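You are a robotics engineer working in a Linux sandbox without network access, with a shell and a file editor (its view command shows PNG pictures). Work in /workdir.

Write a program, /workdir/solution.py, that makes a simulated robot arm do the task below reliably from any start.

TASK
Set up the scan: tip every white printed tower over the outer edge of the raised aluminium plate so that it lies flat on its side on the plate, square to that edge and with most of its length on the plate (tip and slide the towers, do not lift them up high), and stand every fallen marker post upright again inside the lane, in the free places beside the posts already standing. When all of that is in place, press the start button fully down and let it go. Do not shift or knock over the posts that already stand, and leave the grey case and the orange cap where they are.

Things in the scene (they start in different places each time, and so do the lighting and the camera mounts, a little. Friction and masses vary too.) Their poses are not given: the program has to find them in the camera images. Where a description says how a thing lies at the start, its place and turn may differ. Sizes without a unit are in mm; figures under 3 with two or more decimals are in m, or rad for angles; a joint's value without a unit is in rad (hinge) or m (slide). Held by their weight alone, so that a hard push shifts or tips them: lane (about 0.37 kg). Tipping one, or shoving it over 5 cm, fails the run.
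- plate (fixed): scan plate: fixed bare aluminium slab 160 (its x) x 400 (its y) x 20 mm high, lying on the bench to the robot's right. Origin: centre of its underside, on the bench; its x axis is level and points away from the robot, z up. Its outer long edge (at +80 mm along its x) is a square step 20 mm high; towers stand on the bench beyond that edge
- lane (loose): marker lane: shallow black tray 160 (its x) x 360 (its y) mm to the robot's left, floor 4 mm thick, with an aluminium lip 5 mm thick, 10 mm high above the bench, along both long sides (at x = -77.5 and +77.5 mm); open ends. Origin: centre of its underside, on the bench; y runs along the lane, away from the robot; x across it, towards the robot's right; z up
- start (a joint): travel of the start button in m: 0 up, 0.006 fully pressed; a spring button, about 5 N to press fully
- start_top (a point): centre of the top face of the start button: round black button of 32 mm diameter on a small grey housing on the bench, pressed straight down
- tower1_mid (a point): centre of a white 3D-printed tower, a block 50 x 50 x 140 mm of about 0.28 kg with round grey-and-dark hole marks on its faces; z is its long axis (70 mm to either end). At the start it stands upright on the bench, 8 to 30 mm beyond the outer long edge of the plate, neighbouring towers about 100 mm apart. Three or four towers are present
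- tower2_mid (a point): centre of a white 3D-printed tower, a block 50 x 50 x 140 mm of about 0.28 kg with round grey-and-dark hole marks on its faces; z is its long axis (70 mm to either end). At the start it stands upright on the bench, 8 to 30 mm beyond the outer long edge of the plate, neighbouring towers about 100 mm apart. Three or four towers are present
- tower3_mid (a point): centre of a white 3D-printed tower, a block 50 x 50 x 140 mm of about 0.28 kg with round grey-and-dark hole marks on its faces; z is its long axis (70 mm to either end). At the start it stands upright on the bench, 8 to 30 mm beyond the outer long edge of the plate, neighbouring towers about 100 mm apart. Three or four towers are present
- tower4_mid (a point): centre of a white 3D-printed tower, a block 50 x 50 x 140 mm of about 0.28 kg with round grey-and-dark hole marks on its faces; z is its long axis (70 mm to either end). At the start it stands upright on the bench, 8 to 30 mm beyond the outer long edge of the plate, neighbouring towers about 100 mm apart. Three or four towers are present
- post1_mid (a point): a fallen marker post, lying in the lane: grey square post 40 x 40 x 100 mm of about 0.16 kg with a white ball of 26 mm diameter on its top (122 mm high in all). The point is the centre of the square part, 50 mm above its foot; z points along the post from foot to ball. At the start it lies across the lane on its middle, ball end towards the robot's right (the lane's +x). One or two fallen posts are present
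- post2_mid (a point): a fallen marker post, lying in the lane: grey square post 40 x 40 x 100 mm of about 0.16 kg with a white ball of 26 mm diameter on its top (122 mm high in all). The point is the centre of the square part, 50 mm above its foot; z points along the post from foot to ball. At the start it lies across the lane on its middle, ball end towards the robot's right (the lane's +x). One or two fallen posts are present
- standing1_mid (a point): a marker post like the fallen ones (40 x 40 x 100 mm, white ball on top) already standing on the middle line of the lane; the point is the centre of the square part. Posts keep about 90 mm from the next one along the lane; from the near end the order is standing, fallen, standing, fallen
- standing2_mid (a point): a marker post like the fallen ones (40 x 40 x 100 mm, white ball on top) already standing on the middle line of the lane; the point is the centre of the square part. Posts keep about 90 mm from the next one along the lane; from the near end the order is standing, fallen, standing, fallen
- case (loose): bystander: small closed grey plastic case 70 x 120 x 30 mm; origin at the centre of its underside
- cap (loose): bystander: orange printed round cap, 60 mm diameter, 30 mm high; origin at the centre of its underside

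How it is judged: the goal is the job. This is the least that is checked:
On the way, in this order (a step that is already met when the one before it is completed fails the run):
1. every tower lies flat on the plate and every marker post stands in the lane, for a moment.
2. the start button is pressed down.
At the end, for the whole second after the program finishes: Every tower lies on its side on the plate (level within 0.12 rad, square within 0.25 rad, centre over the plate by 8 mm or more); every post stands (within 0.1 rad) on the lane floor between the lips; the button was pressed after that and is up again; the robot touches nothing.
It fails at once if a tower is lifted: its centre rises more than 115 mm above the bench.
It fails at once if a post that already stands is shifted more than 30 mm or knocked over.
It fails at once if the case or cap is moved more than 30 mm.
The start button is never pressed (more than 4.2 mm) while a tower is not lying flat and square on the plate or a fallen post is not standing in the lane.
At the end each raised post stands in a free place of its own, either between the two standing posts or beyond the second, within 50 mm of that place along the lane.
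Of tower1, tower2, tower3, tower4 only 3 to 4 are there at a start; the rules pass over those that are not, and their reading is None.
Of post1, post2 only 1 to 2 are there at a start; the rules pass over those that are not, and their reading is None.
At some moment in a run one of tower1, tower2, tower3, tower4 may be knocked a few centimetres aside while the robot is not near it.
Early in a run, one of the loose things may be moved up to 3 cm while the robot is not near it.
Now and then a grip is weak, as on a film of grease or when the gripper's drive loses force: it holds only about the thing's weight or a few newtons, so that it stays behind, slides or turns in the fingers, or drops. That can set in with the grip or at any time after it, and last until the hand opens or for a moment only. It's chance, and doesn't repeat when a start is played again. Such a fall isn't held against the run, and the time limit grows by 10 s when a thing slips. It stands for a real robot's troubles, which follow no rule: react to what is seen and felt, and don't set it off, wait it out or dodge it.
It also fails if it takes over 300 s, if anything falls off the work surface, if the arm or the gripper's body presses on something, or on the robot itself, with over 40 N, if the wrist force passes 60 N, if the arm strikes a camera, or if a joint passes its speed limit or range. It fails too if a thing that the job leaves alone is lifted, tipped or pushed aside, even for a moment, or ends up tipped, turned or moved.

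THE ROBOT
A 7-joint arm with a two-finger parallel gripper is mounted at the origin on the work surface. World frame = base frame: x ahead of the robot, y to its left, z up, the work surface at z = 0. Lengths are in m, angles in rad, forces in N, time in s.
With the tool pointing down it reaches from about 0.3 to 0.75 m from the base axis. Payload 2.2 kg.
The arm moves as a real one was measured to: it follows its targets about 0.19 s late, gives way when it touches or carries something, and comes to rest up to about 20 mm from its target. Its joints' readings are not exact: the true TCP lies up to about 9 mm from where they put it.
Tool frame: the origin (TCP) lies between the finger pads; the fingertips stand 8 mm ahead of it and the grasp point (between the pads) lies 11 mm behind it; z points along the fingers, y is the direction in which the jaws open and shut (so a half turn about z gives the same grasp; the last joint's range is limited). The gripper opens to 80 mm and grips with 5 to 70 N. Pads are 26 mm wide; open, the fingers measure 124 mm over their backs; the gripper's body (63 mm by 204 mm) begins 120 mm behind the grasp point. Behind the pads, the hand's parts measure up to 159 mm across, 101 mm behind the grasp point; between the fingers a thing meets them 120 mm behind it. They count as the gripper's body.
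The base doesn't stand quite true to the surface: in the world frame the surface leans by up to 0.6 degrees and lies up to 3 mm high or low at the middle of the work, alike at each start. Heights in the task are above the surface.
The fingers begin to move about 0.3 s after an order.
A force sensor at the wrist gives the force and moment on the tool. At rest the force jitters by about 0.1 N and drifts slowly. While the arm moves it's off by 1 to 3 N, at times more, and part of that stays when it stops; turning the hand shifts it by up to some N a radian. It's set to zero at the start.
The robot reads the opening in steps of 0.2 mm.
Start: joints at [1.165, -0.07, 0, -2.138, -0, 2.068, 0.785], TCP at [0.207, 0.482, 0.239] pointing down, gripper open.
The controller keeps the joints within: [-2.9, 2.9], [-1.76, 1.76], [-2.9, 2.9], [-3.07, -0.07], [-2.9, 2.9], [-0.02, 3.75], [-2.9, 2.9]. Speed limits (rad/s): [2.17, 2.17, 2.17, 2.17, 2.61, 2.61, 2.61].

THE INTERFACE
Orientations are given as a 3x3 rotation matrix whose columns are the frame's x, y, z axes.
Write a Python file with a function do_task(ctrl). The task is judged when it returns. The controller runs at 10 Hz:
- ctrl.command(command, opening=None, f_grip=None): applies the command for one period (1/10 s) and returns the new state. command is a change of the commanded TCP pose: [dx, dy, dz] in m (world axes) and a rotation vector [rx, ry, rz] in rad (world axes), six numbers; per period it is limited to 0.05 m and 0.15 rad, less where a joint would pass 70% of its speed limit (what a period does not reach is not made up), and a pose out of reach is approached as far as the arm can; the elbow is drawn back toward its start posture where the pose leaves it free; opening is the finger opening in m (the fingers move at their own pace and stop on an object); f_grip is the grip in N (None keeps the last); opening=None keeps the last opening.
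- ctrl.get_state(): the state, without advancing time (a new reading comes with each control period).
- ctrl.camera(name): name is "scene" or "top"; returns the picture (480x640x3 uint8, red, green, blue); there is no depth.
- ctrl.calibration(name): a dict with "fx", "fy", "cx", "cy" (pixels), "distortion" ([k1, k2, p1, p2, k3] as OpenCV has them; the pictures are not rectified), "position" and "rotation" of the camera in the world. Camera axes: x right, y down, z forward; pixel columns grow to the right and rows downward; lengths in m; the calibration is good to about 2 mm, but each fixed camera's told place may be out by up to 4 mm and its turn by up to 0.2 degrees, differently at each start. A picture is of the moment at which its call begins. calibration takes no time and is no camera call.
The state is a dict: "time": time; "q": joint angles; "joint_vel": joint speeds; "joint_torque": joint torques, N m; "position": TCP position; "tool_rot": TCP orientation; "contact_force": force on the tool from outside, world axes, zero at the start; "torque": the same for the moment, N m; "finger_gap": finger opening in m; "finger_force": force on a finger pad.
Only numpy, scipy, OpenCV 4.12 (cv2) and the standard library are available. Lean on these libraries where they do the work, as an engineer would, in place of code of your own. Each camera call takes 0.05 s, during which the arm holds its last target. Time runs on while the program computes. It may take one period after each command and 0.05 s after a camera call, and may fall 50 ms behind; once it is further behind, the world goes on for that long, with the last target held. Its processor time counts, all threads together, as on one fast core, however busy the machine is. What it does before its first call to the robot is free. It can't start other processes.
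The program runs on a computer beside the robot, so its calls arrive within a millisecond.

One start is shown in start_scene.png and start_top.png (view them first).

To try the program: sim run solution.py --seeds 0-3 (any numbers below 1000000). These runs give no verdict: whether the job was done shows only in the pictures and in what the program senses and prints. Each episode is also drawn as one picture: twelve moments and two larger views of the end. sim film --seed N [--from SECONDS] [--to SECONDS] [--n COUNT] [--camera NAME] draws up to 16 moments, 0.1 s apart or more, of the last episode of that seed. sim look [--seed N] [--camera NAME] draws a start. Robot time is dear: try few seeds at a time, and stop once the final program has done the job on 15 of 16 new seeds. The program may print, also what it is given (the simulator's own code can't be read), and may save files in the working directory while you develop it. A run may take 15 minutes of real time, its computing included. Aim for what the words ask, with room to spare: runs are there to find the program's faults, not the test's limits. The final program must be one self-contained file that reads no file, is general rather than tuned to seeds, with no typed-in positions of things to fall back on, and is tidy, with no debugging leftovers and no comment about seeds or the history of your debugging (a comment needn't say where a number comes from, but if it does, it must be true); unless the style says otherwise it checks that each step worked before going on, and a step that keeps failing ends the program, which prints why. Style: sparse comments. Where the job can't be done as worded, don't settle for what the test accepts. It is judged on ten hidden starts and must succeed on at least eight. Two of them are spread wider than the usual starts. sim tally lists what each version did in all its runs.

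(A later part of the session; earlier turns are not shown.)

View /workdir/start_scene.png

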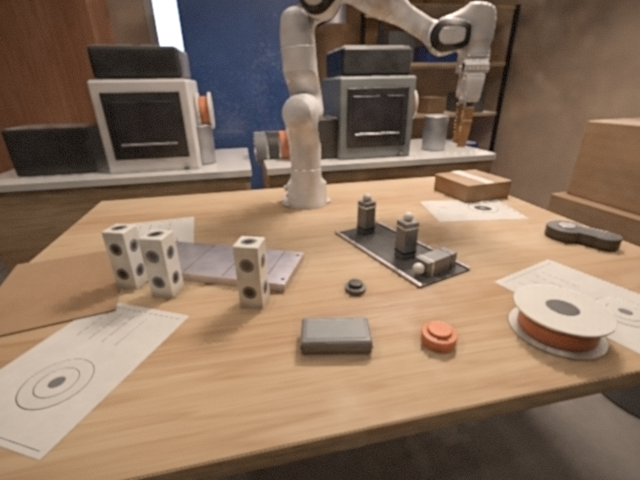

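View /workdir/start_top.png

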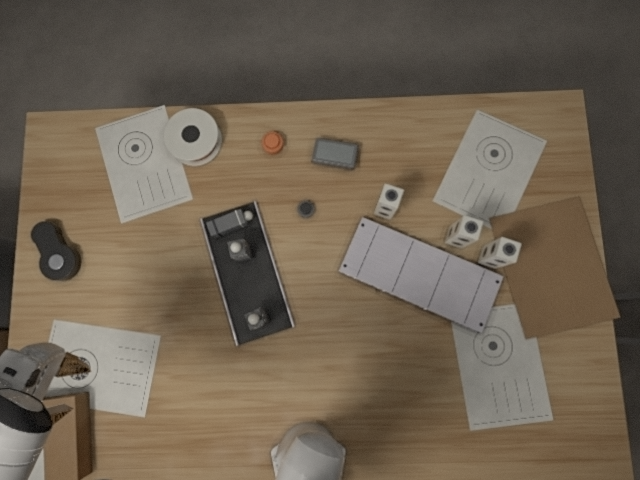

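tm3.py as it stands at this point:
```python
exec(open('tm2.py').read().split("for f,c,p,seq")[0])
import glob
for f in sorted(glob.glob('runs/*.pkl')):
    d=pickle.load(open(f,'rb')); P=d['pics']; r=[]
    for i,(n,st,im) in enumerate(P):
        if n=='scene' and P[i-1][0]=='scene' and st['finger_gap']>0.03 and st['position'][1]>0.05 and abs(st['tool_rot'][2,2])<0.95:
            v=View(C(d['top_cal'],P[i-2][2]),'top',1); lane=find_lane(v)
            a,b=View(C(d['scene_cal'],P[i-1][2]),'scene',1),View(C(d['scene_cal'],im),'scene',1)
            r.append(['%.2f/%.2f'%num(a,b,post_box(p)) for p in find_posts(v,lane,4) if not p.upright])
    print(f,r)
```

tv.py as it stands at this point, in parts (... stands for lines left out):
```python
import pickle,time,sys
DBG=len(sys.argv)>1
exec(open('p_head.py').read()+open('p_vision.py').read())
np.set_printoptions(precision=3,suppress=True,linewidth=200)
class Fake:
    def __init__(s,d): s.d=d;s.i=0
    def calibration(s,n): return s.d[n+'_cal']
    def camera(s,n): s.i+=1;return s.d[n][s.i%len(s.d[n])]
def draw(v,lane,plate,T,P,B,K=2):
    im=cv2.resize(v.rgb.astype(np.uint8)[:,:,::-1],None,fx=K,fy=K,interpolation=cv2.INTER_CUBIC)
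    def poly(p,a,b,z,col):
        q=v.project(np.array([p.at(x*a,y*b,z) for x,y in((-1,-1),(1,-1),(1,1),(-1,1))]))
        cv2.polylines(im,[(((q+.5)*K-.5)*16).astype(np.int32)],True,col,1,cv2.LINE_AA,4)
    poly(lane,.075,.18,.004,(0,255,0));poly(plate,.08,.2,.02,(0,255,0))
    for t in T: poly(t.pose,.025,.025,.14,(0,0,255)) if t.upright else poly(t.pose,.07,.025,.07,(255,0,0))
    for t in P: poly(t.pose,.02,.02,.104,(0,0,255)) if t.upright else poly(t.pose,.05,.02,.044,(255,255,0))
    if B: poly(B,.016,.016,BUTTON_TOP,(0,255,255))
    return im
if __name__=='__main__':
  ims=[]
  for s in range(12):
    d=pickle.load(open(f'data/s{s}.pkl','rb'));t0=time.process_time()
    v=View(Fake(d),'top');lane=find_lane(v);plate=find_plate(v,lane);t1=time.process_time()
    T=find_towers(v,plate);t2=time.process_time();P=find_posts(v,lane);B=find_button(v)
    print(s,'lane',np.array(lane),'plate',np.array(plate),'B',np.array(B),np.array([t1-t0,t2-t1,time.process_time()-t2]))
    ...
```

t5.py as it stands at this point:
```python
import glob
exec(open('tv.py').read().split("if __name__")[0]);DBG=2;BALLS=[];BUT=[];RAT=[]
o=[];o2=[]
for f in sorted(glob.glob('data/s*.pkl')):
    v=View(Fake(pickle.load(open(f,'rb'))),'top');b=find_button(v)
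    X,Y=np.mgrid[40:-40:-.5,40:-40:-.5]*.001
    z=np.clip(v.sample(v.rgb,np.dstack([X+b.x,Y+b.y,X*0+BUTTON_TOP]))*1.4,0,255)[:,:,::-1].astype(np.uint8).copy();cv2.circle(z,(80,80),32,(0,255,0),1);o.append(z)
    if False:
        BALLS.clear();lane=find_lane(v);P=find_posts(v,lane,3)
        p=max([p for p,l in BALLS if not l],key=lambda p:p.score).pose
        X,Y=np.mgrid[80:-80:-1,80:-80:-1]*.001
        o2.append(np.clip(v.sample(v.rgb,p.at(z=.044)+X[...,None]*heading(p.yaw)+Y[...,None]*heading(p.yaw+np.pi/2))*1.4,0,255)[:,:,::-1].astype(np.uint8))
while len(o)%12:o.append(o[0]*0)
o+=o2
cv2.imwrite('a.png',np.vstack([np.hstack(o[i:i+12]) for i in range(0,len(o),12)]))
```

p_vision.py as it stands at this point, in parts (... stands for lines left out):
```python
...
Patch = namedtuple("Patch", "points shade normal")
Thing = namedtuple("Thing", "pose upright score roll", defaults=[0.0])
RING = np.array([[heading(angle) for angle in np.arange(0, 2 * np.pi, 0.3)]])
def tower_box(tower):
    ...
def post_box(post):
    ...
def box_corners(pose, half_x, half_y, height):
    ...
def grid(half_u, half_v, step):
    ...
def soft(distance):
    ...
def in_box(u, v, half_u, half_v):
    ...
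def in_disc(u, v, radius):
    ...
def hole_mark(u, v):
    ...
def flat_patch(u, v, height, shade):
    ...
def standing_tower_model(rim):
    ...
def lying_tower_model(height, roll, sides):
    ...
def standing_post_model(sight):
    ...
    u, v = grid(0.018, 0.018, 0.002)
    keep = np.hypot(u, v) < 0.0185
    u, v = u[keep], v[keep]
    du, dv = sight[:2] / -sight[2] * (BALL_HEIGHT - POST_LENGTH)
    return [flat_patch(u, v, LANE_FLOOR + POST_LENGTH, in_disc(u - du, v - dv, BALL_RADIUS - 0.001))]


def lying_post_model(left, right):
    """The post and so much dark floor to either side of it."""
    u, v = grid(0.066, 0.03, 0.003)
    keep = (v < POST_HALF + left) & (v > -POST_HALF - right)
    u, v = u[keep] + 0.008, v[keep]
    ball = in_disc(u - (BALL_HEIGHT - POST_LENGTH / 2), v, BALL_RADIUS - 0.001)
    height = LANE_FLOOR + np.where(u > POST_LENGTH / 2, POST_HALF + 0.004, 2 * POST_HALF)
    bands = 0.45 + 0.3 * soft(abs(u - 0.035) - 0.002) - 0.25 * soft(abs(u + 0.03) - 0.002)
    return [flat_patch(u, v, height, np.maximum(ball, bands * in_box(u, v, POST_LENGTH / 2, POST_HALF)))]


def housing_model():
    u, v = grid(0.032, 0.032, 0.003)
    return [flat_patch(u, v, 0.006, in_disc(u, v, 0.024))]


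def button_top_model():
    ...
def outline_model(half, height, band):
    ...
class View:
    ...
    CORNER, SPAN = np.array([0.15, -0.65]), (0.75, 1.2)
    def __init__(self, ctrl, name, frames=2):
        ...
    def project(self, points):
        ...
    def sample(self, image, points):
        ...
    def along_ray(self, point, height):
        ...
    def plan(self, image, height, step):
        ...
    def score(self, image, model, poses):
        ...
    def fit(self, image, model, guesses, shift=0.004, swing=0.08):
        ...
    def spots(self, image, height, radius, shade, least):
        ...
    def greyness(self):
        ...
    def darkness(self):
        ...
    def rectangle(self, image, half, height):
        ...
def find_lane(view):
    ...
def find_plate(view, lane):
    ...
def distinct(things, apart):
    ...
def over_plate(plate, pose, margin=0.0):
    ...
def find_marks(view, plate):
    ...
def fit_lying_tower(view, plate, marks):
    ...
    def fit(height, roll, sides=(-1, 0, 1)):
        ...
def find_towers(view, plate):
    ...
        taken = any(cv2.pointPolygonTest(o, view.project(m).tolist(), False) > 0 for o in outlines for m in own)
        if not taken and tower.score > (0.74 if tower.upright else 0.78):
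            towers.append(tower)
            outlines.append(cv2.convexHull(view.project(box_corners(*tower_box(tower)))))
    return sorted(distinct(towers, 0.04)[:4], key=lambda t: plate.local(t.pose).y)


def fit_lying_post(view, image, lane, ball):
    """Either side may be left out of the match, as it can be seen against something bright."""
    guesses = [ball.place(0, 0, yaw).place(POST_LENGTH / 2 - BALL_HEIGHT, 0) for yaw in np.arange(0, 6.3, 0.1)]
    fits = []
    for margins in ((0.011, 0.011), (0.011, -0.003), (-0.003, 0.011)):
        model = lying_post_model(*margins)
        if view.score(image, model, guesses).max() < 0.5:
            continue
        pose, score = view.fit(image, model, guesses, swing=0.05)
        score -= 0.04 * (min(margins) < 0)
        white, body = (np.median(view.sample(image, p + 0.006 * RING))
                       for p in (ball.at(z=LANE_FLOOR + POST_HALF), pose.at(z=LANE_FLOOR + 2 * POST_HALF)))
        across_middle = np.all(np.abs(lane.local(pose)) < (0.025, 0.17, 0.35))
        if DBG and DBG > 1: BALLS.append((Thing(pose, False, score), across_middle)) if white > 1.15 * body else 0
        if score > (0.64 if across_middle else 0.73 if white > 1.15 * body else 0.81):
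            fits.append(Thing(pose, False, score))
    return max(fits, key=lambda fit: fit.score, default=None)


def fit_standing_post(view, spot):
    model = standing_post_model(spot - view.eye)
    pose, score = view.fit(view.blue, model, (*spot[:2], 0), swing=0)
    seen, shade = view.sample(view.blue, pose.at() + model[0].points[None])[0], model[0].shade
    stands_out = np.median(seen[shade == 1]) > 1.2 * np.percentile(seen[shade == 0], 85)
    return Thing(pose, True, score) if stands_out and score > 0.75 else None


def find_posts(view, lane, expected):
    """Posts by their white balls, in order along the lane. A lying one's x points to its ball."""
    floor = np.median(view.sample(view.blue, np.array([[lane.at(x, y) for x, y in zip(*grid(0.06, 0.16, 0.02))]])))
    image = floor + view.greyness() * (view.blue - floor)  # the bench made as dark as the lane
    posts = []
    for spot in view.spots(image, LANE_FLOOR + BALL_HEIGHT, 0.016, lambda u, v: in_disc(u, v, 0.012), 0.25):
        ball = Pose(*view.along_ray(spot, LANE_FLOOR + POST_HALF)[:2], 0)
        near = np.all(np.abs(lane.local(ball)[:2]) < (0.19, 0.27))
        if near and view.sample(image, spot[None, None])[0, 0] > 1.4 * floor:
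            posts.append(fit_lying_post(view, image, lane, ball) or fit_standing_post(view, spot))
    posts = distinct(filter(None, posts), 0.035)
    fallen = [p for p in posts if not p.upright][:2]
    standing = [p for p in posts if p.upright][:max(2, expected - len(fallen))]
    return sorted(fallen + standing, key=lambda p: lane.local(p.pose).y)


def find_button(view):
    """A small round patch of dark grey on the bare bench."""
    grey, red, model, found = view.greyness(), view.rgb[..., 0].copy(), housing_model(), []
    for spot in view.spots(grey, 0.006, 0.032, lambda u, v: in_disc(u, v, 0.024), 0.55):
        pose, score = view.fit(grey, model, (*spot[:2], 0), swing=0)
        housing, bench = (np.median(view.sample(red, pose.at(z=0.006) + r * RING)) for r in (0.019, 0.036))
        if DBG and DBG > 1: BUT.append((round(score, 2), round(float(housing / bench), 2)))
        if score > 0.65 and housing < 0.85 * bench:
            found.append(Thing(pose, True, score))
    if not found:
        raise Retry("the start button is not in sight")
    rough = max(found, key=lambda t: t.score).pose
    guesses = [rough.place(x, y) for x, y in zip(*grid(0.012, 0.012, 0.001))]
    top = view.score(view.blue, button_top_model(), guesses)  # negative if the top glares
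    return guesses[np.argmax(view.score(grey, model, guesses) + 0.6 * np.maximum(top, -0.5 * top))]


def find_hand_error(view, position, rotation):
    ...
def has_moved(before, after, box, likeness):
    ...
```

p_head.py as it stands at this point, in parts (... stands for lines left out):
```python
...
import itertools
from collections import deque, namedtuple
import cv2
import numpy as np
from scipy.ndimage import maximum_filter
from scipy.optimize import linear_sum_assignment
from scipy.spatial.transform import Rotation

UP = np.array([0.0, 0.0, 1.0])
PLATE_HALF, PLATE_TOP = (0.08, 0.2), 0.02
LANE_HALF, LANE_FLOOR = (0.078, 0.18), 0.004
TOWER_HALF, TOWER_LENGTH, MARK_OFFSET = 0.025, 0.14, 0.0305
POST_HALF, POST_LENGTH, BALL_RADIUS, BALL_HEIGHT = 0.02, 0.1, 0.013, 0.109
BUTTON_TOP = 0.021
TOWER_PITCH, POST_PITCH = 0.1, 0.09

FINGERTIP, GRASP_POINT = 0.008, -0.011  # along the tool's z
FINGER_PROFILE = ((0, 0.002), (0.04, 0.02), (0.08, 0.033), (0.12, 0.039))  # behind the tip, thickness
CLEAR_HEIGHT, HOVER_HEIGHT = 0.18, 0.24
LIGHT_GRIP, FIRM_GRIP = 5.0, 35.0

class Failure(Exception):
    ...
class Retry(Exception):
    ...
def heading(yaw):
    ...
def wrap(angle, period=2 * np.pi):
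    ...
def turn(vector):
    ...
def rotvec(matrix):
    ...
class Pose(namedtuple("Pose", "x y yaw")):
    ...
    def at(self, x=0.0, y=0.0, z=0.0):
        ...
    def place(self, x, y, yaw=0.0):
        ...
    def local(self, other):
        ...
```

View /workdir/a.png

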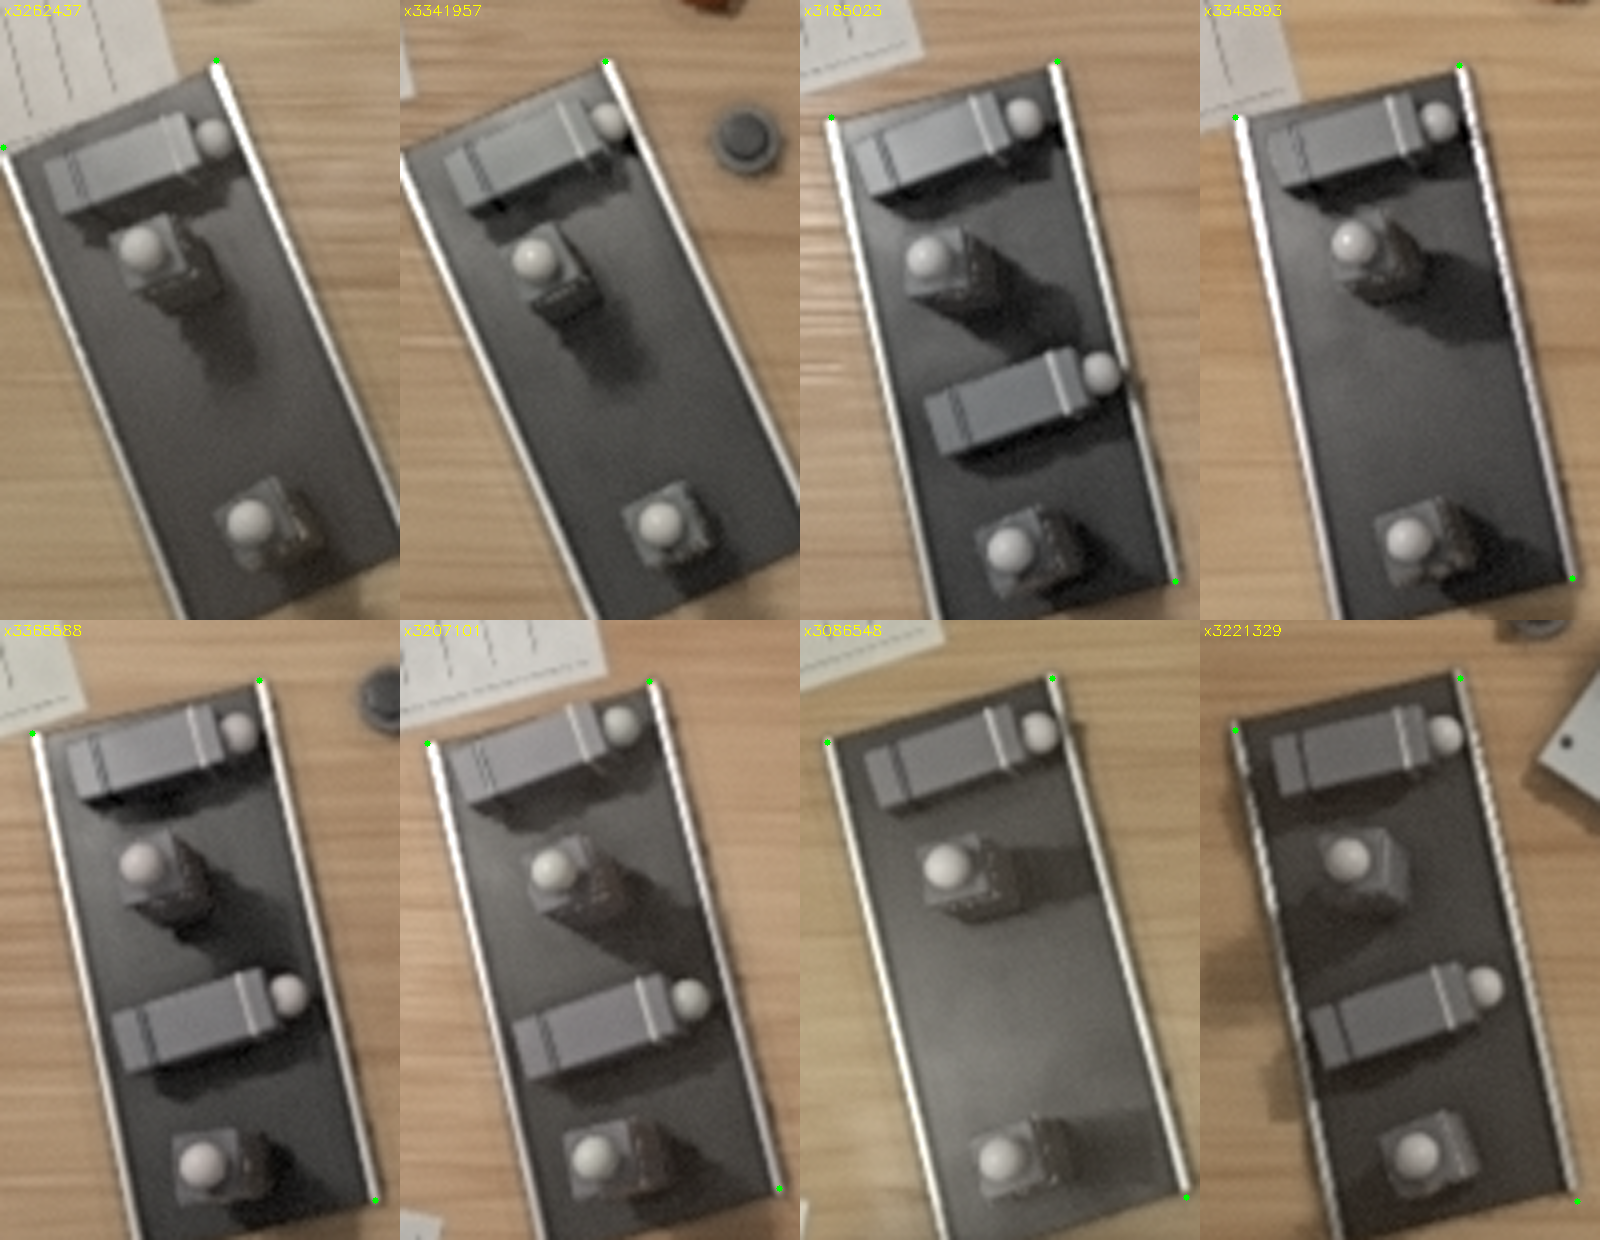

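```bash
cd /workdir && cat > t9.py <<'E'
import sys,glob
files=sorted(glob.glob('runs/*.pkl'))
exec(open('tv.py').read().split("if __name__")[0]);DBG=False
cv2.setNumThreads(1)
def band_patches(step=0.0015):
    u,v=grid(0.0075,0.015,step)
    line=np.exp(-(u/0.0035)**2)
    return [flat_patch(u+at,v,LANE_FLOOR+2*POST_HALF,sign*line) for at,sign in ((0.035,1),(-0.03,-1))]
def one(a):
    f,k=a;d=pickle.load(open(f,'rb'))
    if k is None: view=View(Fake(d),'top')
    else: m=d['marks'][k];view=View(Fake({**d,'top':[p[2] for p in d['pics'] if p[0]=='top' and p[1]['time']<m[0]][-2:]}),'top')
    lane=find_lane(view)
    floor = np.median(view.sample(view.blue, np.array([[lane.at(x, y) for x, y in zip(*grid(0.06, 0.16, 0.02))]])))
    image = floor + view.greyness() * (view.blue - floor)
    B=band_patches();R=[]
    for spot in view.spots(image, LANE_FLOOR + BALL_HEIGHT, 0.016, lambda u, v: in_disc(u, v, 0.012), 0.2):
        ball = Pose(*view.along_ray(spot, LANE_FLOOR + POST_HALF)[:2], 0)
        if not np.all(np.abs(lane.local(ball)[:2]) < (0.19, 0.27)): continue
        br=view.sample(image, spot[None, None])[0, 0]/floor
        if br<1.2: continue
        guesses = [ball.place(0, 0, yaw).place(POST_LENGTH / 2 - BALL_HEIGHT, 0) for yaw in np.arange(0, 6.3, 0.1)]
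        model=lying_post_model(.011,.011)+B
        pose,score=view.fit(image,model,guesses,swing=.05)
        R.append((f,k,tuple(lane.local(pose)),br,score,*[view.score(image,[p],pose)[0] for p in model]))
    return R
if __name__=='__main__':
    from multiprocessing import Pool
    jobs=[(f,None) for f in sorted(glob.glob('data/s*.pkl'))]
    R=sum(Pool(4).map(one,jobs),[]);pickle.dump(R,open('t9.pkl','wb'))
    print([len(p.shade) for p in lying_post_model(.011,.011)+band_patches()])
    mid=lambda r:np.all(np.abs(r[2])<(.025,.17,.3)) and min(abs(r[2][1]+.045),abs(r[2][1]-.135))<.025
    best={}
    for r in R:
        if mid(r):
            key=(r[0],r[2][1]>.045)
            if key not in best or r[4]>best[key][4]: best[key]=r
    T=sorted(best.values(),key=lambda r:r[4]);print(len(T))
    for r in T[:22]:print('T',r[0],np.array(r[2]),np.array(r[3:]))
    F=sorted([r for r in R if not mid(r)],key=lambda r:-r[4])
    for r in F[:15]:print('F',r[0],np.array(r[2]),np.array(r[3:]))
    F=sorted([r for r in R if not mid(r)],key=lambda r:-r[6]-r[7])
    for r in F[:8]:print('Fb',r[0],np.array(r[2]),np.array(r[3:]))
E
OMP_NUM_THREADS=1 python3 t9.py
```

```text
[945, 231, 231]
246
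T data/sx3424845.pkl [-0.004  0.125  0.096] [ 1.277  0.228  0.372 -0.19   0.058]
T data/sx3332705.pkl [ 0.022 -0.063  0.191] [2.114 0.23  0.204 0.328 0.235]
T data/s11.pkl [0.025 0.123 0.22 ] [1.51  0.25  0.27  0.271 0.144]
T data/sx3102275.pkl [-0.001  0.124 -0.08 ] [ 1.229  0.259  0.433  0.083 -0.276]
T data/s139.pkl [-0.002  0.147 -0.02 ] [1.202 0.329 0.454 0.005 0.145]
T data/sx3140940.pkl [-0.001  0.14   0.092] [ 1.31   0.335  0.47   0.212 -0.091]
T data/sx3341957.pkl [-0.021  0.134  0.157] [2.366 0.365 0.369 0.195 0.518]
T data/sx3262437.pkl [-0.023  0.124  0.017] [2.182 0.473 0.573 0.037 0.504]
T data/s112.pkl [-0.004  0.139  0.16 ] [3.361 0.569 0.382 0.975 0.926]
T data/sx3185023.pkl [-0.008  0.135  0.136] [2.486 0.699 0.576 0.926 0.971]
T data/sx3207101.pkl [-0.004  0.143  0.093] [2.055 0.709 0.691 0.875 0.616]
T data/sx3203944.pkl [0.003 0.136 0.03 ] [2.602 0.747 0.738 0.968 0.564]
T data/s2.pkl [0.003 0.132 0.032] [2.418 0.751 0.77  0.926 0.501]
T data/sx3425147.pkl [-0.003  0.125 -0.088] [2.007 0.765 0.764 0.883 0.647]
T data/sx3140264.pkl [-0.006  0.136  0.078] [1.871 0.771 0.694 0.906 0.95 ]
T data/sx3345893.pkl [-0.001  0.136  0.06 ] [2.179 0.773 0.727 0.951 0.786]
T data/s32.pkl [ 0.005 -0.04   0.08 ] [1.936 0.775 0.721 0.959 0.81 ]
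T data/sx3446831.pkl [ 0.004  0.131 -0.08 ] [2.544 0.781 0.717 0.957 0.871]
T data/sx3439370.pkl [-0.008 -0.04  -0.016] [2.32  0.796 0.765 0.776 0.946]
T data/sx3365588.pkl [0.   0.14 0.05] [2.372 0.797 0.731 0.937 0.928]
T data/sx3266080.pkl [-0.007  0.138  0.131] [3.88  0.8   0.72  0.968 0.958]
T data/sx3140264.pkl [ 0.003 -0.05  -0.053] [1.914 0.802 0.73  0.976 0.921]
F data/s1.pkl [-0.033 -0.044 -0.095] [2.725 0.675 0.702 0.284 0.956]
F data/s137.pkl [-0.032 -0.043  0.022] [2.725 0.633 0.656 0.214 0.958]
F data/sx3459134.pkl [-0.03  -0.043  0.083] [1.898 0.633 0.689 0.15  0.884]
F data/sx3461168.pkl [-0.032  0.14   0.045] [2.242 0.627 0.641 0.42  0.774]
F data/s3.pkl [-0.029 -0.047 -0.086] [2.737 0.624 0.68  0.106 0.911]
F data/sx3437825.pkl [-0.028 -0.045 -0.068] [2.459 0.623 0.678 0.128 0.896]
F data/s10.pkl [-0.033 -0.052  0.006] [2.625 0.62  0.646 0.235 0.899]
F data/sx3461168.pkl [-0.031  0.142 -0.018] [1.808 0.618 0.649 0.378 0.734]
F data/s26.pkl [-0.028  0.14   0.012] [2.035 0.618 0.656 0.149 0.934]
F data/sx3283777.pkl [-0.029  0.129 -0.073] [2.071 0.618 0.625 0.269 0.937]
F data/sx3437825.pkl [-0.028 -0.047 -0.005] [2.073 0.612 0.661 0.12  0.902]
F data/sx3297231.pkl [-0.032 -0.038  0.017] [2.589 0.612 0.681 0.083 0.857]
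F data/s3.pkl [-0.029 -0.048 -0.023] [ 2.379  0.611  0.684 -0.012  0.934]
F data/sx3423094.pkl [-0.031  0.143  0.047] [ 2.002  0.609  0.691 -0.001  0.885]
F data/sx3158144.pkl [-0.033 -0.044 -0.198] [2.116 0.608 0.665 0.202 0.778]
Fb data/s32.pkl [-0.145  0.015 -1.933] [1.629 0.506 0.335 0.868 0.844]
Fb data/sx3185023.pkl [-0.144  0.04   1.267] [1.498 0.388 0.197 0.817 0.741]
Fb data/s137.pkl [ 0.06  -0.047  3.092] [1.768 0.576 0.499 0.986 0.484]
Fb data/sx3330070.pkl [ 0.061 -0.036 -3.11 ] [2.002 0.54  0.453 0.977 0.462]
Fb data/s109.pkl [ 0.061 -0.06   3.044] [2.099 0.565 0.491 0.977 0.461]
Fb data/sx3330070.pkl [ 0.061 -0.037  3.141] [2.021 0.539 0.452 0.976 0.457]
Fb data/sx3417337.pkl [ 0.043 -0.135  3.108] [3.564 0.574 0.505 0.836 0.593]
Fb data/sx3204785.pkl [ 0.019  0.245 -0.148] [3.228 0.437 0.303 0.553 0.871]
```

```bash
cd /workdir && cp p_vision.py p_vision.bak && python3 - <<'E'
s=open('p_vision.py').read()
a=s.index('def lying_post_model');b=s.index('def housing_model')
s=s[:a]+'''def lying_post_model():
    """The post on the dark floor, and on their own its white and dark bands, which show even in glare."""
    u, v = grid(0.066, 0.03, 0.004)
    u = u + 0.008
    ball = in_disc(u - (BALL_HEIGHT - POST_LENGTH / 2), v, BALL_RADIUS - 0.001)
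    height = LANE_FLOOR + np.where(u > POST_LENGTH / 2, POST_HALF + 0.004, 2 * POST_HALF)
    whole = flat_patch(u, v, height, np.maximum(ball, 0.5 * in_box(u, v, POST_LENGTH / 2, POST_HALF)))
    u, v = grid(0.0075, 0.015, 0.001)
    line = np.exp(-(u / 0.0035) ** 2)
    return [whole] + [flat_patch(u + at, v, LANE_FLOOR + 2 * POST_HALF, sign * line) for at, sign in POST_BANDS]


'''+s[b:]
a=s.index('def fit_lying_post');b=s.index('def fit_standing_post')
s=s[:a]+'''def fit_lying_post(view, image, guesses):
    model = lying_post_model()
    if view.score(image, model, guesses).max() < 0.45:
        return None
    pose, score = view.fit(image, model, guesses, shift=0.003, swing=0.05)
    if DBG and DBG > 1: BALLS.append((pose, score, [view.score(image, [p], pose)[0] for p in model]))
    return Thing(pose, False, score) if score > 0.72 else None


'''+s[b:]
a=s.index('    posts = []\n    for spot in view.spots(image');b=s.index('def find_button')
s=s[:a]+'''    balls = []
    for spot in view.spots(image, LANE_FLOOR + BALL_HEIGHT, 0.016, lambda u, v: in_disc(u, v, 0.012), 0.25):
        ball = Pose(*view.along_ray(spot, LANE_FLOOR + POST_HALF)[:2], 0)
        near = np.all(np.abs(lane.local(ball)[:2]) < (0.19, 0.27))
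        if near and view.sample(image, spot[None, None])[0, 0] > 1.4 * floor:
            balls.append((ball, spot))
    neck = BALL_HEIGHT - POST_LENGTH / 2
    searches = [[ball.place(0, 0, yaw).place(-neck, 0) for yaw in np.arange(0, 6.3, 0.1)] for ball, _ in balls]
    across = itertools.product(np.arange(-0.16, 0.17, 0.01), np.arange(-0.012, 0.013, 0.003), (-0.12, 0, 0.12))
    searches += np.array_split([lane.place(x, y, yaw) for y, x, yaw in across], 3)
    fallen = distinct(filter(None, (fit_lying_post(view, image, guesses) for guesses in searches)), 0.075)[:2]
    free = [spot for ball, spot in balls if all(np.linalg.norm(p.pose.at(neck) - ball.at()) > 0.015 for p in fallen)]
    standing = distinct(filter(None, (fit_standing_post(view, spot) for spot in free)), 0.035)
    return sorted(fallen + standing[:max(2, expected - len(fallen))], key=lambda p: lane.local(p.pose).y)


'''+s[b:]
open('p_vision.py','w').write(s)
h=open('p_head.py').read()
h=h.replace("BUTTON_TOP = 0.021\n","POST_BANDS = ((0.035, 1), (-0.03, -1))  # from the middle towards the ball, light or dark\nBUTTON_TOP = 0.021\n")
open('p_head.py','w').write(h)
E
cat > t10.py <<'E'
import sys,glob
files=sorted(glob.glob('runs/*.pkl'))
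exec(open('tv.py').read().split("if __name__")[0]);DBG=2;BALLS=[]
cv2.setNumThreads(1)
def one(a):
    f,k=a;d=pickle.load(open(f,'rb'));BALLS.clear()
    if k is None: view=View(Fake(d),'top')
    else: m=d['marks'][k];view=View(Fake({**d,'top':[p[2] for p in d['pics'] if p[0]=='top' and p[1]['time']<m[0]][-2:]}),'top')
    lane=find_lane(view);t=time.process_time();P=find_posts(view,lane,3 if k is None else 4);t=time.process_time()-t
    L=[p for p in P if not p.upright]
    T=[(f,k,np.array(lane.local(p.pose)),p.score,np.array([b[2] for b in BALLS if b[0] is p.pose][0])) for p in L]
    F=[(f,k,np.array(lane.local(b[0])),b[1],np.array(b[2])) for b in BALLS if all(np.linalg.norm(b[0].at()-p.pose.at())>.075 for p in L)]
    return f,k,''.join('LU'[p.upright] for p in P),T,F,t,min([p.score for p in P if p.upright],default=0)
if __name__=='__main__':
    from multiprocessing import Pool
    import collections
    jobs=[(f,None) for f in sorted(glob.glob('data/s*.pkl'))]
    if len(sys.argv)>1: jobs=[(f,k) for f in files for k in range(len(pickle.load(open(f,'rb'))['marks']))]
    R=Pool(4).map(one,jobs)
    print(collections.Counter(r[2] for r in R),'time',np.mean([r[5] for r in R]),max(r[5] for r in R),'U min',sorted(round(r[6],2) for r in R)[:5])
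    if len(sys.argv)>1:
        for f in files: print(f,[r[2] for r in R if r[0]==f])
    else: print([r[:3] for r in R if r[2] not in('ULU','UUL','ULUL')])
    for r in sorted(sum([r[3] for r in R],[]),key=lambda r:r[3])[:14]:print('T',*r)
    for r in sorted(sum([r[4] for r in R],[]),key=lambda r:-r[3])[:14]:print('F',*r)
E
OMP_NUM_THREADS=1 python3 t10.py;OMP_NUM_THREADS=1 python3 t10.py r
```

```text
Counter({'ULUL': 85, 'ULU': 35, 'UUL': 34, 'UU': 1}) time 0.5630539664580646 0.764698697 U min [0.85, 0.86, 0.87, 0.88, 0.88]
[('data/sx3262437.pkl', None, 'UU')]
T data/sx3207101.pkl None [-0.004  0.143  0.106] 0.7253351858007209 [0.672 0.918 0.591]
T data/s2.pkl None [0.003 0.132 0.031] 0.7262543895324051 [0.747 0.903 0.527]
T data/s112.pkl None [-0.005  0.14   0.147] 0.7419357258440366 [0.315 0.976 0.976]
T data/sx3203944.pkl None [0.003 0.135 0.069] 0.7566730663010066 [0.707 0.94  0.628]
T data/sx3425147.pkl None [-0.003  0.124 -0.088] 0.7616566911471047 [0.763 0.862 0.66 ]
T data/sx3341957.pkl None [0.004 0.136 0.013] 0.780048314039724 [0.493 0.952 0.923]
T data/sx3293213.pkl None [-0.006  0.134  0.077] 0.8106609688459748 [0.817 0.925 0.69 ]
T data/sx3185023.pkl None [-0.008  0.135  0.123] 0.8173565331438004 [0.574 0.934 0.968]
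T data/sx3345893.pkl None [-0.001  0.135  0.075] 0.8210961128552454 [0.723 0.932 0.818]
T data/s32.pkl None [ 0.005 -0.04   0.086] 0.8341223157422464 [0.717 0.937 0.859]
T data/sx3439370.pkl None [-0.008 -0.039 -0.019] 0.8409811173352322 [0.696 0.92  0.921]
T data/sx3446831.pkl None [ 0.004  0.13  -0.083] 0.8420094323548651 [0.676 0.979 0.887]
T data/sx3140264.pkl None [-0.006  0.135  0.075] 0.8425378357274935 [0.631 0.965 0.953]
T data/s106.pkl None [ 0.004 -0.047 -0.075] 0.8586646246029724 [0.738 0.957 0.893]
F data/sx3262437.pkl None [-0.     0.124 -0.031] 0.7092253981911993 [0.714 0.551 0.863]
F data/s32.pkl None [-0.147  0.015 -1.952] 0.6585693355169034 [0.264 0.88  0.87 ]
F data/sx3395908.pkl None [ 0.043 -0.128  3.138] 0.6159087959980716 [0.401 0.856 0.612]
F data/s111.pkl None [ 0.044 -0.145  3.02 ] 0.5965370416532202 [0.497 0.841 0.462]
F data/sx3332705.pkl None [ 0.056 -0.119 -3.103] 0.555063708086828 [0.445 0.734 0.497]
F data/sx3480765.pkl None [-0.115  0.256 -0.173] 0.551215319146597 [0.298 0.534 0.846]
F data/sx3221329.pkl None [ 0.046 -0.118 -2.986] 0.5480556064945338 [0.463 0.858 0.331]
F data/sx3114874.pkl None [ 0.042 -0.149  3.032] 0.5397527921077531 [0.494 0.622 0.507]
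F data/s134.pkl None [ 0.046 -0.126  3.116] 0.5341567568041251 [0.435 0.782 0.395]
F data/s111.pkl None [ 0.056  0.054 -3.119] 0.5127810181383475 [0.383 0.705 0.463]
F data/sx3133929.pkl None [ 0.045 -0.115 -2.96 ] 0.5108339906138534 [0.421 0.689 0.431]
F data/s3.pkl None [-0.12   0.313 -1.917] 0.5107917034798841 [0.172 0.552 0.841]
F data/sx3203944.pkl None [-0.163  0.153  1.142] 0.5084326885006997 [0.171 0.816 0.571]
F data/s0.pkl None [-0.091  0.197  3.051] 0.5058680506249442 [0.249 0.452 0.842]
Counter({'ULUL': 60, 'UUUU': 20, 'UUL': 15, 'ULU': 11, 'UUUL': 10, 'UUU': 7}) time 0.5281165434552845 0.773000114 U min [0.85, 0.85, 0.85, 0.85, 0.88]
runs/306891.pkl ['ULUL', 'ULUL', 'ULUL', 'ULUL', 'ULUL', 'ULUL', 'UUUL', 'UUUU', 'UUUU']
runs/312178.pkl ['UUL', 'UUL', 'UUL', 'UUL', 'UUL', 'UUL', 'UUL', 'UUL', 'UUU', 'UUU']
runs/314957.pkl ['ULUL', 'ULUL', 'ULUL', 'ULUL', 'ULUL', 'ULUL', 'ULUL', 'ULUL', 'UUUL', 'UUUU', 'UUUU']
runs/315794.pkl ['ULUL', 'ULUL', 'ULUL', 'ULUL', 'ULUL', 'ULUL', 'ULUL', 'ULUL', 'ULUL', 'ULUL', 'ULUL', 'UUUL', 'UUUL', 'UUUU', 'UUUU']
runs/316571.pkl ['ULUL', 'ULU', 'ULU', 'ULU', 'ULU', 'ULU', 'ULU', 'UUU', 'UUUU', 'UUUU', 'UUUU', 'UUUU']
runs/318230.pkl ['ULUL', 'ULUL', 'ULUL', 'ULUL', 'ULUL', 'ULUL', 'UUUL', 'UUUU', 'UUUU']
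runs/326484.pkl ['ULUL', 'ULUL', 'ULUL', 'ULUL', 'ULUL', 'ULUL', 'ULUL', 'UUUL', 'UUUL', 'UUUU', 'UUUU']
runs/329835.pkl ['ULUL', 'ULUL', 'ULUL', 'ULUL', 'ULUL', 'ULUL', 'ULUL', 'ULUL', 'UUUL', 'UUUU', 'UUUU']
runs/337296.pkl ['ULU', 'ULU', 'ULU', 'ULU', 'ULU', 'UUU', 'UUU']
runs/340175.pkl ['ULUL', 'ULUL', 'ULUL', 'ULUL', 'ULUL', 'ULUL', 'UUUL', 'UUUU', 'UUUU']
runs/343846.pkl ['ULUL', 'ULUL', 'ULUL', 'ULUL', 'ULUL', 'ULUL', 'ULUL', 'UUUL', 'UUUU', 'UUUU']
runs/345001.pkl ['UUL', 'UUL', 'UUL', 'UUL', 'UUL', 'UUL', 'UUL', 'UUU', 'UUU']
T runs/316571.pkl 0 [0.003 0.132 0.031] 0.725297713500234 [0.747 0.904 0.523]
T runs/316571.pkl 3 [-0.002 -0.048 -0.014] 0.8009488886614655 [0.84  0.91  0.649]
T runs/316571.pkl 6 [-0.002 -0.049 -0.005] 0.8014007871932305 [0.836 0.925 0.64 ]
T runs/316571.pkl 1 [-0.002 -0.048 -0.013] 0.8055047470221586 [0.839 0.907 0.667]
T runs/316571.pkl 2 [-0.002 -0.048 -0.006] 0.8062391880169346 [0.84  0.907 0.669]
T runs/316571.pkl 4 [-0.002 -0.048 -0.006] 0.8070632038009599 [0.839 0.908 0.671]
T runs/316571.pkl 5 [-0.002 -0.048 -0.013] 0.8107606916322306 [0.838 0.912 0.679]
T runs/326484.pkl 1 [-0.01  -0.04   0.016] 0.873544611148898 [0.706 0.971 0.96 ]
T runs/326484.pkl 5 [-0.01  -0.039  0.012] 0.8737323472605637 [0.706 0.962 0.97 ]
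T runs/326484.pkl 3 [-0.01  -0.04   0.016] 0.8740575964219348 [0.707 0.971 0.96 ]
T runs/326484.pkl 4 [-0.01  -0.039  0.012] 0.8744241542447552 [0.703 0.963 0.973]
T runs/326484.pkl 0 [-0.01  -0.039  0.013] 0.8747953231412644 [0.705 0.964 0.971]
T runs/326484.pkl 6 [-0.01  -0.039  0.012] 0.8753114495693486 [0.708 0.964 0.97 ]
T runs/326484.pkl 2 [-0.01  -0.039  0.012] 0.8757899505556899 [0.706 0.963 0.974]
F runs/316571.pkl 2 [0.003 0.132 0.019] 0.6043977269338321 [0.783 0.931 0.082]
F runs/312178.pkl 0 [ 0.044 -0.13  -3.088] 0.6035113286403498 [0.45  0.825 0.55 ]
F runs/316571.pkl 4 [0.003 0.132 0.019] 0.5989238828072011 [0.782 0.933 0.064]
F runs/316571.pkl 3 [0.003 0.132 0.019] 0.5976915404645177 [0.781 0.935 0.059]
F runs/316571.pkl 6 [0.003 0.132 0.025] 0.5963793433322798 [0.787 0.928 0.055]
F runs/316571.pkl 5 [0.003 0.132 0.019] 0.5951566607155638 [0.781 0.932 0.055]
F runs/316571.pkl 1 [0.003 0.132 0.019] 0.5933193541157301 [0.781 0.931 0.049]
F runs/316571.pkl 7 [0.003 0.132 0.019] 0.5924540634513801 [0.781 0.933 0.045]
F runs/312178.pkl 6 [ 0.043 -0.124 -3.015] 0.5787610209976697 [0.459 0.759 0.529]
F runs/312178.pkl 2 [ 0.043 -0.124 -3.009] 0.5777562105115219 [0.46  0.758 0.527]
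F runs/312178.pkl 1 [ 0.043 -0.123 -3.007] 0.5776325607806454 [0.459 0.76  0.526]
F runs/312178.pkl 4 [ 0.043 -0.124 -3.009] 0.5758732449488064 [0.456 0.756 0.528]
F runs/312178.pkl 7 [ 0.043 -0.124 -3.013] 0.5737828736604694 [0.46  0.746 0.527]
F runs/312178.pkl 3 [ 0.043 -0.124 -3.013] 0.5730972531781027 [0.459 0.74  0.531]
```

```bash
cd /workdir && python3 - <<'E'
import pickle
d=pickle.load(open('runs/316571.pkl','rb'));m=d['marks'][2]
pickle.dump({'top':[p[2] for p in d['pics'] if p[0]=='top' and p[1]['time']<m[0]][-2:],'top_cal':d['top_cal']},open('data/sy2.pkl','wb'))
E
cat > t11.py <<'E'
import sys
S=sys.argv[1:]
exec(open('tv.py').read().split("if __name__")[0]);DBG=False
ims=[]
for s in S:
    d=pickle.load(open(f'data/s{s}.pkl','rb'));v=View(Fake(d),'top');lane=find_lane(v)
    x,y=np.meshgrid(np.arange(-.1,.1,.0005),np.arange(.2,.05,-.0005))
    P=lane.at(z=.044)+x[...,None]*heading(lane.yaw)+y[...,None]*heading(lane.yaw+np.pi/2)
    im=np.clip(v.sample(v.rgb,P)[:,:,::-1]*1.2,0,255).astype(np.uint8).copy()
    cv2.putText(im,s,(3,15),0,.5,(0,255,255));ims.append(im)
while len(ims)%4: ims.append(ims[0]*0)
cv2.imwrite('a.png',np.vstack([np.hstack(ims[i:i+4]) for i in range(0,len(ims),4)]))
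E
python3 t11.py 2 y2 x3262437 x3207101 112 x3203944 x3425147 x3341957
```

View /workdir/a.png

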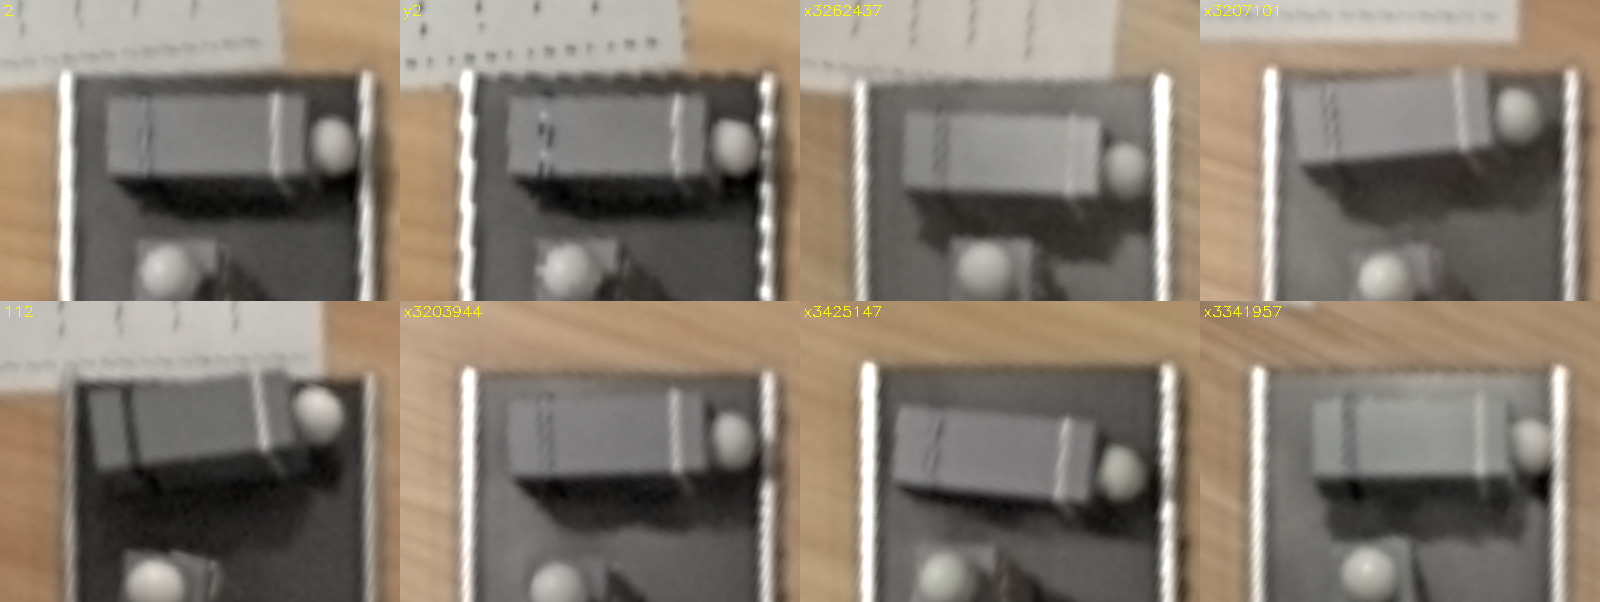

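```bash
cd /workdir && python3 - <<'E'
s=open('p_vision.py').read()
a=s.index('def lying_post_model');b=s.index('def housing_model')
s=s[:a]+'''def lying_post_model():
    """Two bands, three edges and the ball, each matched on its own so that uneven glare does not matter."""
    across, along = grid(0.0075, 0.015, 0.0015)
    line, edge, top = np.exp(-(across / 0.0035) ** 2), soft(across), LANE_FLOOR + 2 * POST_HALF
    u, v = grid(0.015, 0.015, 0.002)
    return [*(flat_patch(at + across, along, top, sign * line) for at, sign in POST_BANDS),
            *(flat_patch(3 * along, side * (POST_HALF + across), top, edge) for side in (-1, 1)),
            flat_patch(-POST_LENGTH / 2 - across, along, top, edge),
            flat_patch(BALL_OFFSET + u, v, top - POST_HALF, in_disc(u, v, BALL_RADIUS - 0.001))]


'''+s[b:]
a=s.index('def fit_lying_post');b=s.index('def fit_standing_post')
s=s[:a]+'''def fit_lying_post(view, image, guesses):
    """The worst part of the match is left out, as it may be washed out or seen against something bright."""
    model = lying_post_model()
    if view.score(image, model, guesses).max() < 0.35:
        return None
    pose, _ = view.fit(image, model, guesses, shift=0.003, swing=0.05)
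    score = np.mean(sorted(view.score(image, [part], pose)[0] for part in model)[1:])
    if DBG and DBG > 1: BALLS.append((pose, score, [view.score(image, [p], pose)[0] for p in model]))
    return Thing(pose, False, score) if score > 0.68 else None


'''+s[b:]
s=s.replace("    neck = BALL_HEIGHT - POST_LENGTH / 2\n","").replace("place(-neck, 0)","place(-BALL_OFFSET, 0)")
s=s.replace("    free = [spot for ball, spot in balls if all(np.linalg.norm(p.pose.at(neck) - ball.at()) > 0.015 for p in fallen)]\n",
"    taken = [post.pose.at(BALL_OFFSET) for post in fallen]\n    free = [spot for ball, spot in balls if all(np.linalg.norm(ball.at() - other) > 0.015 for other in taken)]\n")
s=s.replace("np.arange(-0.16, 0.17, 0.01), np.arange(-0.012, 0.013, 0.003)","np.arange(-0.16, 0.17, 0.006), np.arange(-0.012, 0.013, 0.004)")
open('p_vision.py','w').write(s)
h=open('p_head.py').read()
h=h.replace("POST_BANDS =","BALL_OFFSET = BALL_HEIGHT - POST_LENGTH / 2\nPOST_BANDS =")
open('p_head.py','w').write(h)
E
OMP_NUM_THREADS=1 python3 t10.py;OMP_NUM_THREADS=1 python3 t10.py r
```

```text
Counter({'ULUL': 86, 'UUL': 35, 'ULU': 35}) time 0.6543798056794871 0.9214328369999998 U min [0.85, 0.86, 0.87, 0.88, 0.88]
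[]
T data/sx3262437.pkl None [ 0.     0.124 -0.013] 0.8346095481739113 [0.523 0.866 0.94  0.867 0.933 0.567]
T data/sx3341957.pkl None [0.005 0.132 0.043] 0.8360411993107094 [0.947 0.928 0.942 0.449 0.915 0.172]
T data/sx3207101.pkl None [-0.003  0.142  0.139] 0.8369027656050078 [0.683 0.716 0.946 0.924 0.747 0.851]
T data/sx3151849.pkl None [-0.009  0.134  0.133] 0.8398538846076106 [0.971 0.977 0.618 0.316 0.76  0.875]
T data/sx3185023.pkl None [-0.007  0.134  0.154] 0.8408502196657851 [0.819 0.945 0.952 0.541 0.659 0.83 ]
T data/sx3203944.pkl None [0.003 0.134 0.061] 0.8617898293028882 [0.927 0.657 0.94  0.695 0.931 0.816]
T data/sx3269350.pkl None [-0.01   0.132  0.133] 0.8702364148599928 [0.968 0.754 0.905 0.908 0.569 0.816]
T data/s112.pkl None [-0.008 -0.041  0.128] 0.8739862149771145 [0.948 0.897 0.833 0.785 0.473 0.907]
T data/sx3140264.pkl None [-0.005  0.136  0.097] 0.881590458805908 [0.816 0.906 0.935 0.877 0.522 0.874]
T data/sx3259827.pkl None [-0.007  0.123 -0.012] 0.8829393024622851 [0.9   0.911 0.54  0.93  0.733 0.942]
T data/sx3221329.pkl None [-0.009 -0.037  0.107] 0.8873813492128082 [0.975 0.742 0.931 0.93  0.805 0.796]
T data/sx3345893.pkl None [-0.001  0.135  0.078] 0.89495254351543 [0.909 0.836 0.959 0.805 0.941 0.83 ]
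T data/sx3345345.pkl None [0.001 0.137 0.145] 0.8959654058498947 [0.938 0.754 0.893 0.912 0.98  0.756]
T data/sx3330070.pkl None [-0.009 -0.038  0.039] 0.8964942025298359 [0.981 0.707 0.948 0.937 0.813 0.804]
F data/sx3332705.pkl None [-0.098  0.19   1.505] 0.6202957571989561 [0.101 0.725 0.931 0.326 0.72  0.4  ]
F data/sx3417337.pkl None [ 0.042 -0.136  3.089] 0.6078463666965884 [0.812 0.565 0.181 0.127 0.576 0.905]
F data/s126.pkl None [-0.228 -0.065 -0.593] 0.6074967130192662 [0.041 0.295 0.615 0.932 0.731 0.465]
F data/sx3197379.pkl None [-0.222 -0.035 -0.641] 0.602725845787387 [0.154 0.453 0.427 0.992 0.559 0.584]
F data/sx3467555.pkl None [-0.057  0.181 -0.038] 0.601193240921227 [0.468 0.837 0.665 0.074 0.494 0.542]
F data/s8.pkl None [ 0.22  -0.025 -2.358] 0.5955078662949724 [-0.061  0.398  0.828  0.395  0.965  0.391]
F data/sx3459134.pkl None [-0.236 -0.072 -0.393] 0.5946557718984847 [-0.     0.348  0.512  0.995  0.611  0.507]
F data/s110.pkl None [-0.036  0.231 -0.143] 0.5918554008478163 [0.517 0.776 0.759 0.074 0.517 0.391]
F data/sx3133929.pkl None [-0.102  0.197 -0.066] 0.5908830113388109 [0.42  0.793 0.823 0.124 0.526 0.392]
F data/sx3083971.pkl None [-0.141  0.177  1.448] 0.5899879049202441 [-0.041  0.676  0.927  0.229  0.695  0.423]
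F data/s1.pkl None [ 0.219  0.022 -2.127] 0.5867534099490858 [0.324 0.392 0.723 0.539 0.955 0.275]
F data/sy2.pkl None [0.02  0.21  1.607] 0.5856713911181705 [-0.154  0.496  0.946  0.364  0.726  0.397]
F data/sx3395908.pkl None [ 0.042 -0.127  3.112] 0.5855030645094288 [0.783 0.566 0.174 0.016 0.514 0.891]
F data/sx3480765.pkl None [ 0.223  0.01  -2.604] 0.5837817962660654 [ 0.647 -0.14   0.977  0.56   0.657  0.079]
Counter({'ULUL': 66, 'UUUU': 20, 'UUL': 15, 'UUUL': 11, 'UUU': 6, 'ULU': 5}) time 0.6063140069837398 0.8316401309999999 U min [0.85, 0.85, 0.85, 0.85, 0.88]
runs/306891.pkl ['ULUL', 'ULUL', 'ULUL', 'ULUL', 'ULUL', 'ULUL', 'UUUL', 'UUUU', 'UUUU']
runs/312178.pkl ['UUL', 'UUL', 'UUL', 'UUL', 'UUL', 'UUL', 'UUL', 'UUL', 'UUU', 'UUU']
runs/314957.pkl ['ULUL', 'ULUL', 'ULUL', 'ULUL', 'ULUL', 'ULUL', 'ULUL', 'ULUL', 'UUUL', 'UUUU', 'UUUU']
runs/315794.pkl ['ULUL', 'ULUL', 'ULUL', 'ULUL', 'ULUL', 'ULUL', 'ULUL', 'ULUL', 'ULUL', 'ULUL', 'ULUL', 'UUUL', 'UUUL', 'UUUU', 'UUUU']
runs/316571.pkl ['ULUL', 'ULUL', 'ULUL', 'ULUL', 'ULUL', 'ULUL', 'ULUL', 'UUUL', 'UUUU', 'UUUU', 'UUUU', 'UUUU']
runs/318230.pkl ['ULUL', 'ULUL', 'ULUL', 'ULUL', 'ULUL', 'ULUL', 'UUUL', 'UUUU', 'UUUU']
runs/326484.pkl ['ULUL', 'ULUL', 'ULUL', 'ULUL', 'ULUL', 'ULUL', 'ULUL', 'UUUL', 'UUUL', 'UUUU', 'UUUU']
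runs/329835.pkl ['ULUL', 'ULUL', 'ULUL', 'ULUL', 'ULUL', 'ULUL', 'ULUL', 'ULUL', 'UUUL', 'UUUU', 'UUUU']
runs/337296.pkl ['ULU', 'ULU', 'ULU', 'ULU', 'ULU', 'UUU', 'UUU']
runs/340175.pkl ['ULUL', 'ULUL', 'ULUL', 'ULUL', 'ULUL', 'ULUL', 'UUUL', 'UUUU', 'UUUU']
runs/343846.pkl ['ULUL', 'ULUL', 'ULUL', 'ULUL', 'ULUL', 'ULUL', 'ULUL', 'UUUL', 'UUUU', 'UUUU']
runs/345001.pkl ['UUL', 'UUL', 'UUL', 'UUL', 'UUL', 'UUL', 'UUL', 'UUU', 'UUU']
T runs/326484.pkl 4 [-0.009 -0.04   0.031] 0.899055045688787 [0.96  0.841 0.903 0.903 0.069 0.888]
T runs/326484.pkl 3 [-0.009 -0.04   0.031] 0.8990768243188416 [0.96  0.834 0.905 0.909 0.078 0.888]
T runs/326484.pkl 5 [-0.009 -0.039  0.025] 0.9001604305433212 [0.961 0.831 0.913 0.901 0.084 0.894]
T runs/326484.pkl 2 [-0.009 -0.039  0.025] 0.9004050753802642 [0.961 0.839 0.913 0.899 0.092 0.891]
T runs/326484.pkl 1 [-0.009 -0.04   0.028] 0.9005370342194132 [0.964 0.841 0.905 0.904 0.068 0.887]
T runs/326484.pkl 0 [-0.009 -0.039  0.022] 0.9007968898254933 [0.958 0.834 0.917 0.899 0.093 0.896]
T runs/326484.pkl 6 [-0.009 -0.039  0.028] 0.9011130080391879 [0.961 0.844 0.906 0.902 0.081 0.892]
T runs/316571.pkl 1 [0.003 0.132 0.031] 0.902281088362327 [0.914 0.078 0.944 0.894 0.964 0.796]
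T runs/316571.pkl 0 [0.003 0.133 0.031] 0.9025004290473675 [0.915 0.516 0.944 0.903 0.989 0.761]
T runs/316571.pkl 5 [0.003 0.132 0.023] 0.9027972955901715 [0.908 0.095 0.954 0.906 0.97  0.776]
T runs/316571.pkl 3 [0.003 0.132 0.031] 0.9038512756887064 [0.918 0.089 0.944 0.892 0.966 0.799]
T runs/316571.pkl 2 [0.003 0.132 0.031] 0.9040086537478281 [0.914 0.11  0.947 0.896 0.968 0.796]
T runs/316571.pkl 4 [0.003 0.132 0.031] 0.9041782058796425 [0.916 0.093 0.944 0.896 0.967 0.798]
T runs/316571.pkl 6 [0.003 0.132 0.031] 0.904714242508717 [0.915 0.082 0.949 0.894 0.965 0.8  ]
F runs/345001.pkl 1 [ 0.184  0.007 -2.419] 0.5952367179727481 [0.11  0.423 0.956 0.574 0.587 0.436]
F runs/316571.pkl 2 [0.02  0.21  1.607] 0.5856713911181705 [-0.154  0.496  0.946  0.364  0.726  0.397]
F runs/316571.pkl 3 [0.02  0.21  1.607] 0.5836531971193156 [-0.175  0.413  0.949  0.382  0.772  0.403]
F runs/316571.pkl 6 [0.02  0.211 1.627] 0.5823113362313252 [-0.128  0.386  0.961  0.371  0.801  0.391]
F runs/345001.pkl 0 [ 0.184  0.007 -2.419] 0.5822963109900765 [0.086 0.423 0.955 0.561 0.539 0.434]
F runs/316571.pkl 1 [0.02  0.21  1.601] 0.5781465233668464 [-0.158  0.443  0.935  0.372  0.759  0.382]
F runs/316571.pkl 7 [0.02  0.21  1.601] 0.577115196478761 [-0.145  0.425  0.938  0.384  0.76   0.379]
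F runs/340175.pkl 4 [-0.233 -0.176 -0.324] 0.5738140512990111 [ 0.22  -0.087  0.513  0.963  0.782  0.391]
F runs/329835.pkl 10 [-0.012  0.128 -1.752] 0.5728072303230435 [ 0.266 -0.068  0.461  0.34   0.874  0.923]
F runs/340175.pkl 1 [-0.237 -0.173 -0.305] 0.5727028101604899 [-0.007  0.246  0.498  0.926  0.847  0.347]
F runs/337296.pkl 6 [-0.012 -0.041  3.04 ] 0.5724564024260249 [0.3   0.428 0.423 0.707 0.911 0.392]
F runs/315794.pkl 6 [-0.23  -0.155 -0.387] 0.5717711513559648 [ 0.492  0.518  0.482  0.988 -0.295  0.38 ]
F runs/340175.pkl 0 [-0.232 -0.176 -0.331] 0.5717066908161564 [ 0.232 -0.232  0.527  0.972  0.707  0.421]
F runs/337296.pkl 5 [-0.012 -0.041  3.08 ] 0.5694315783012961 [0.312 0.433 0.448 0.678 0.889 0.398]
```

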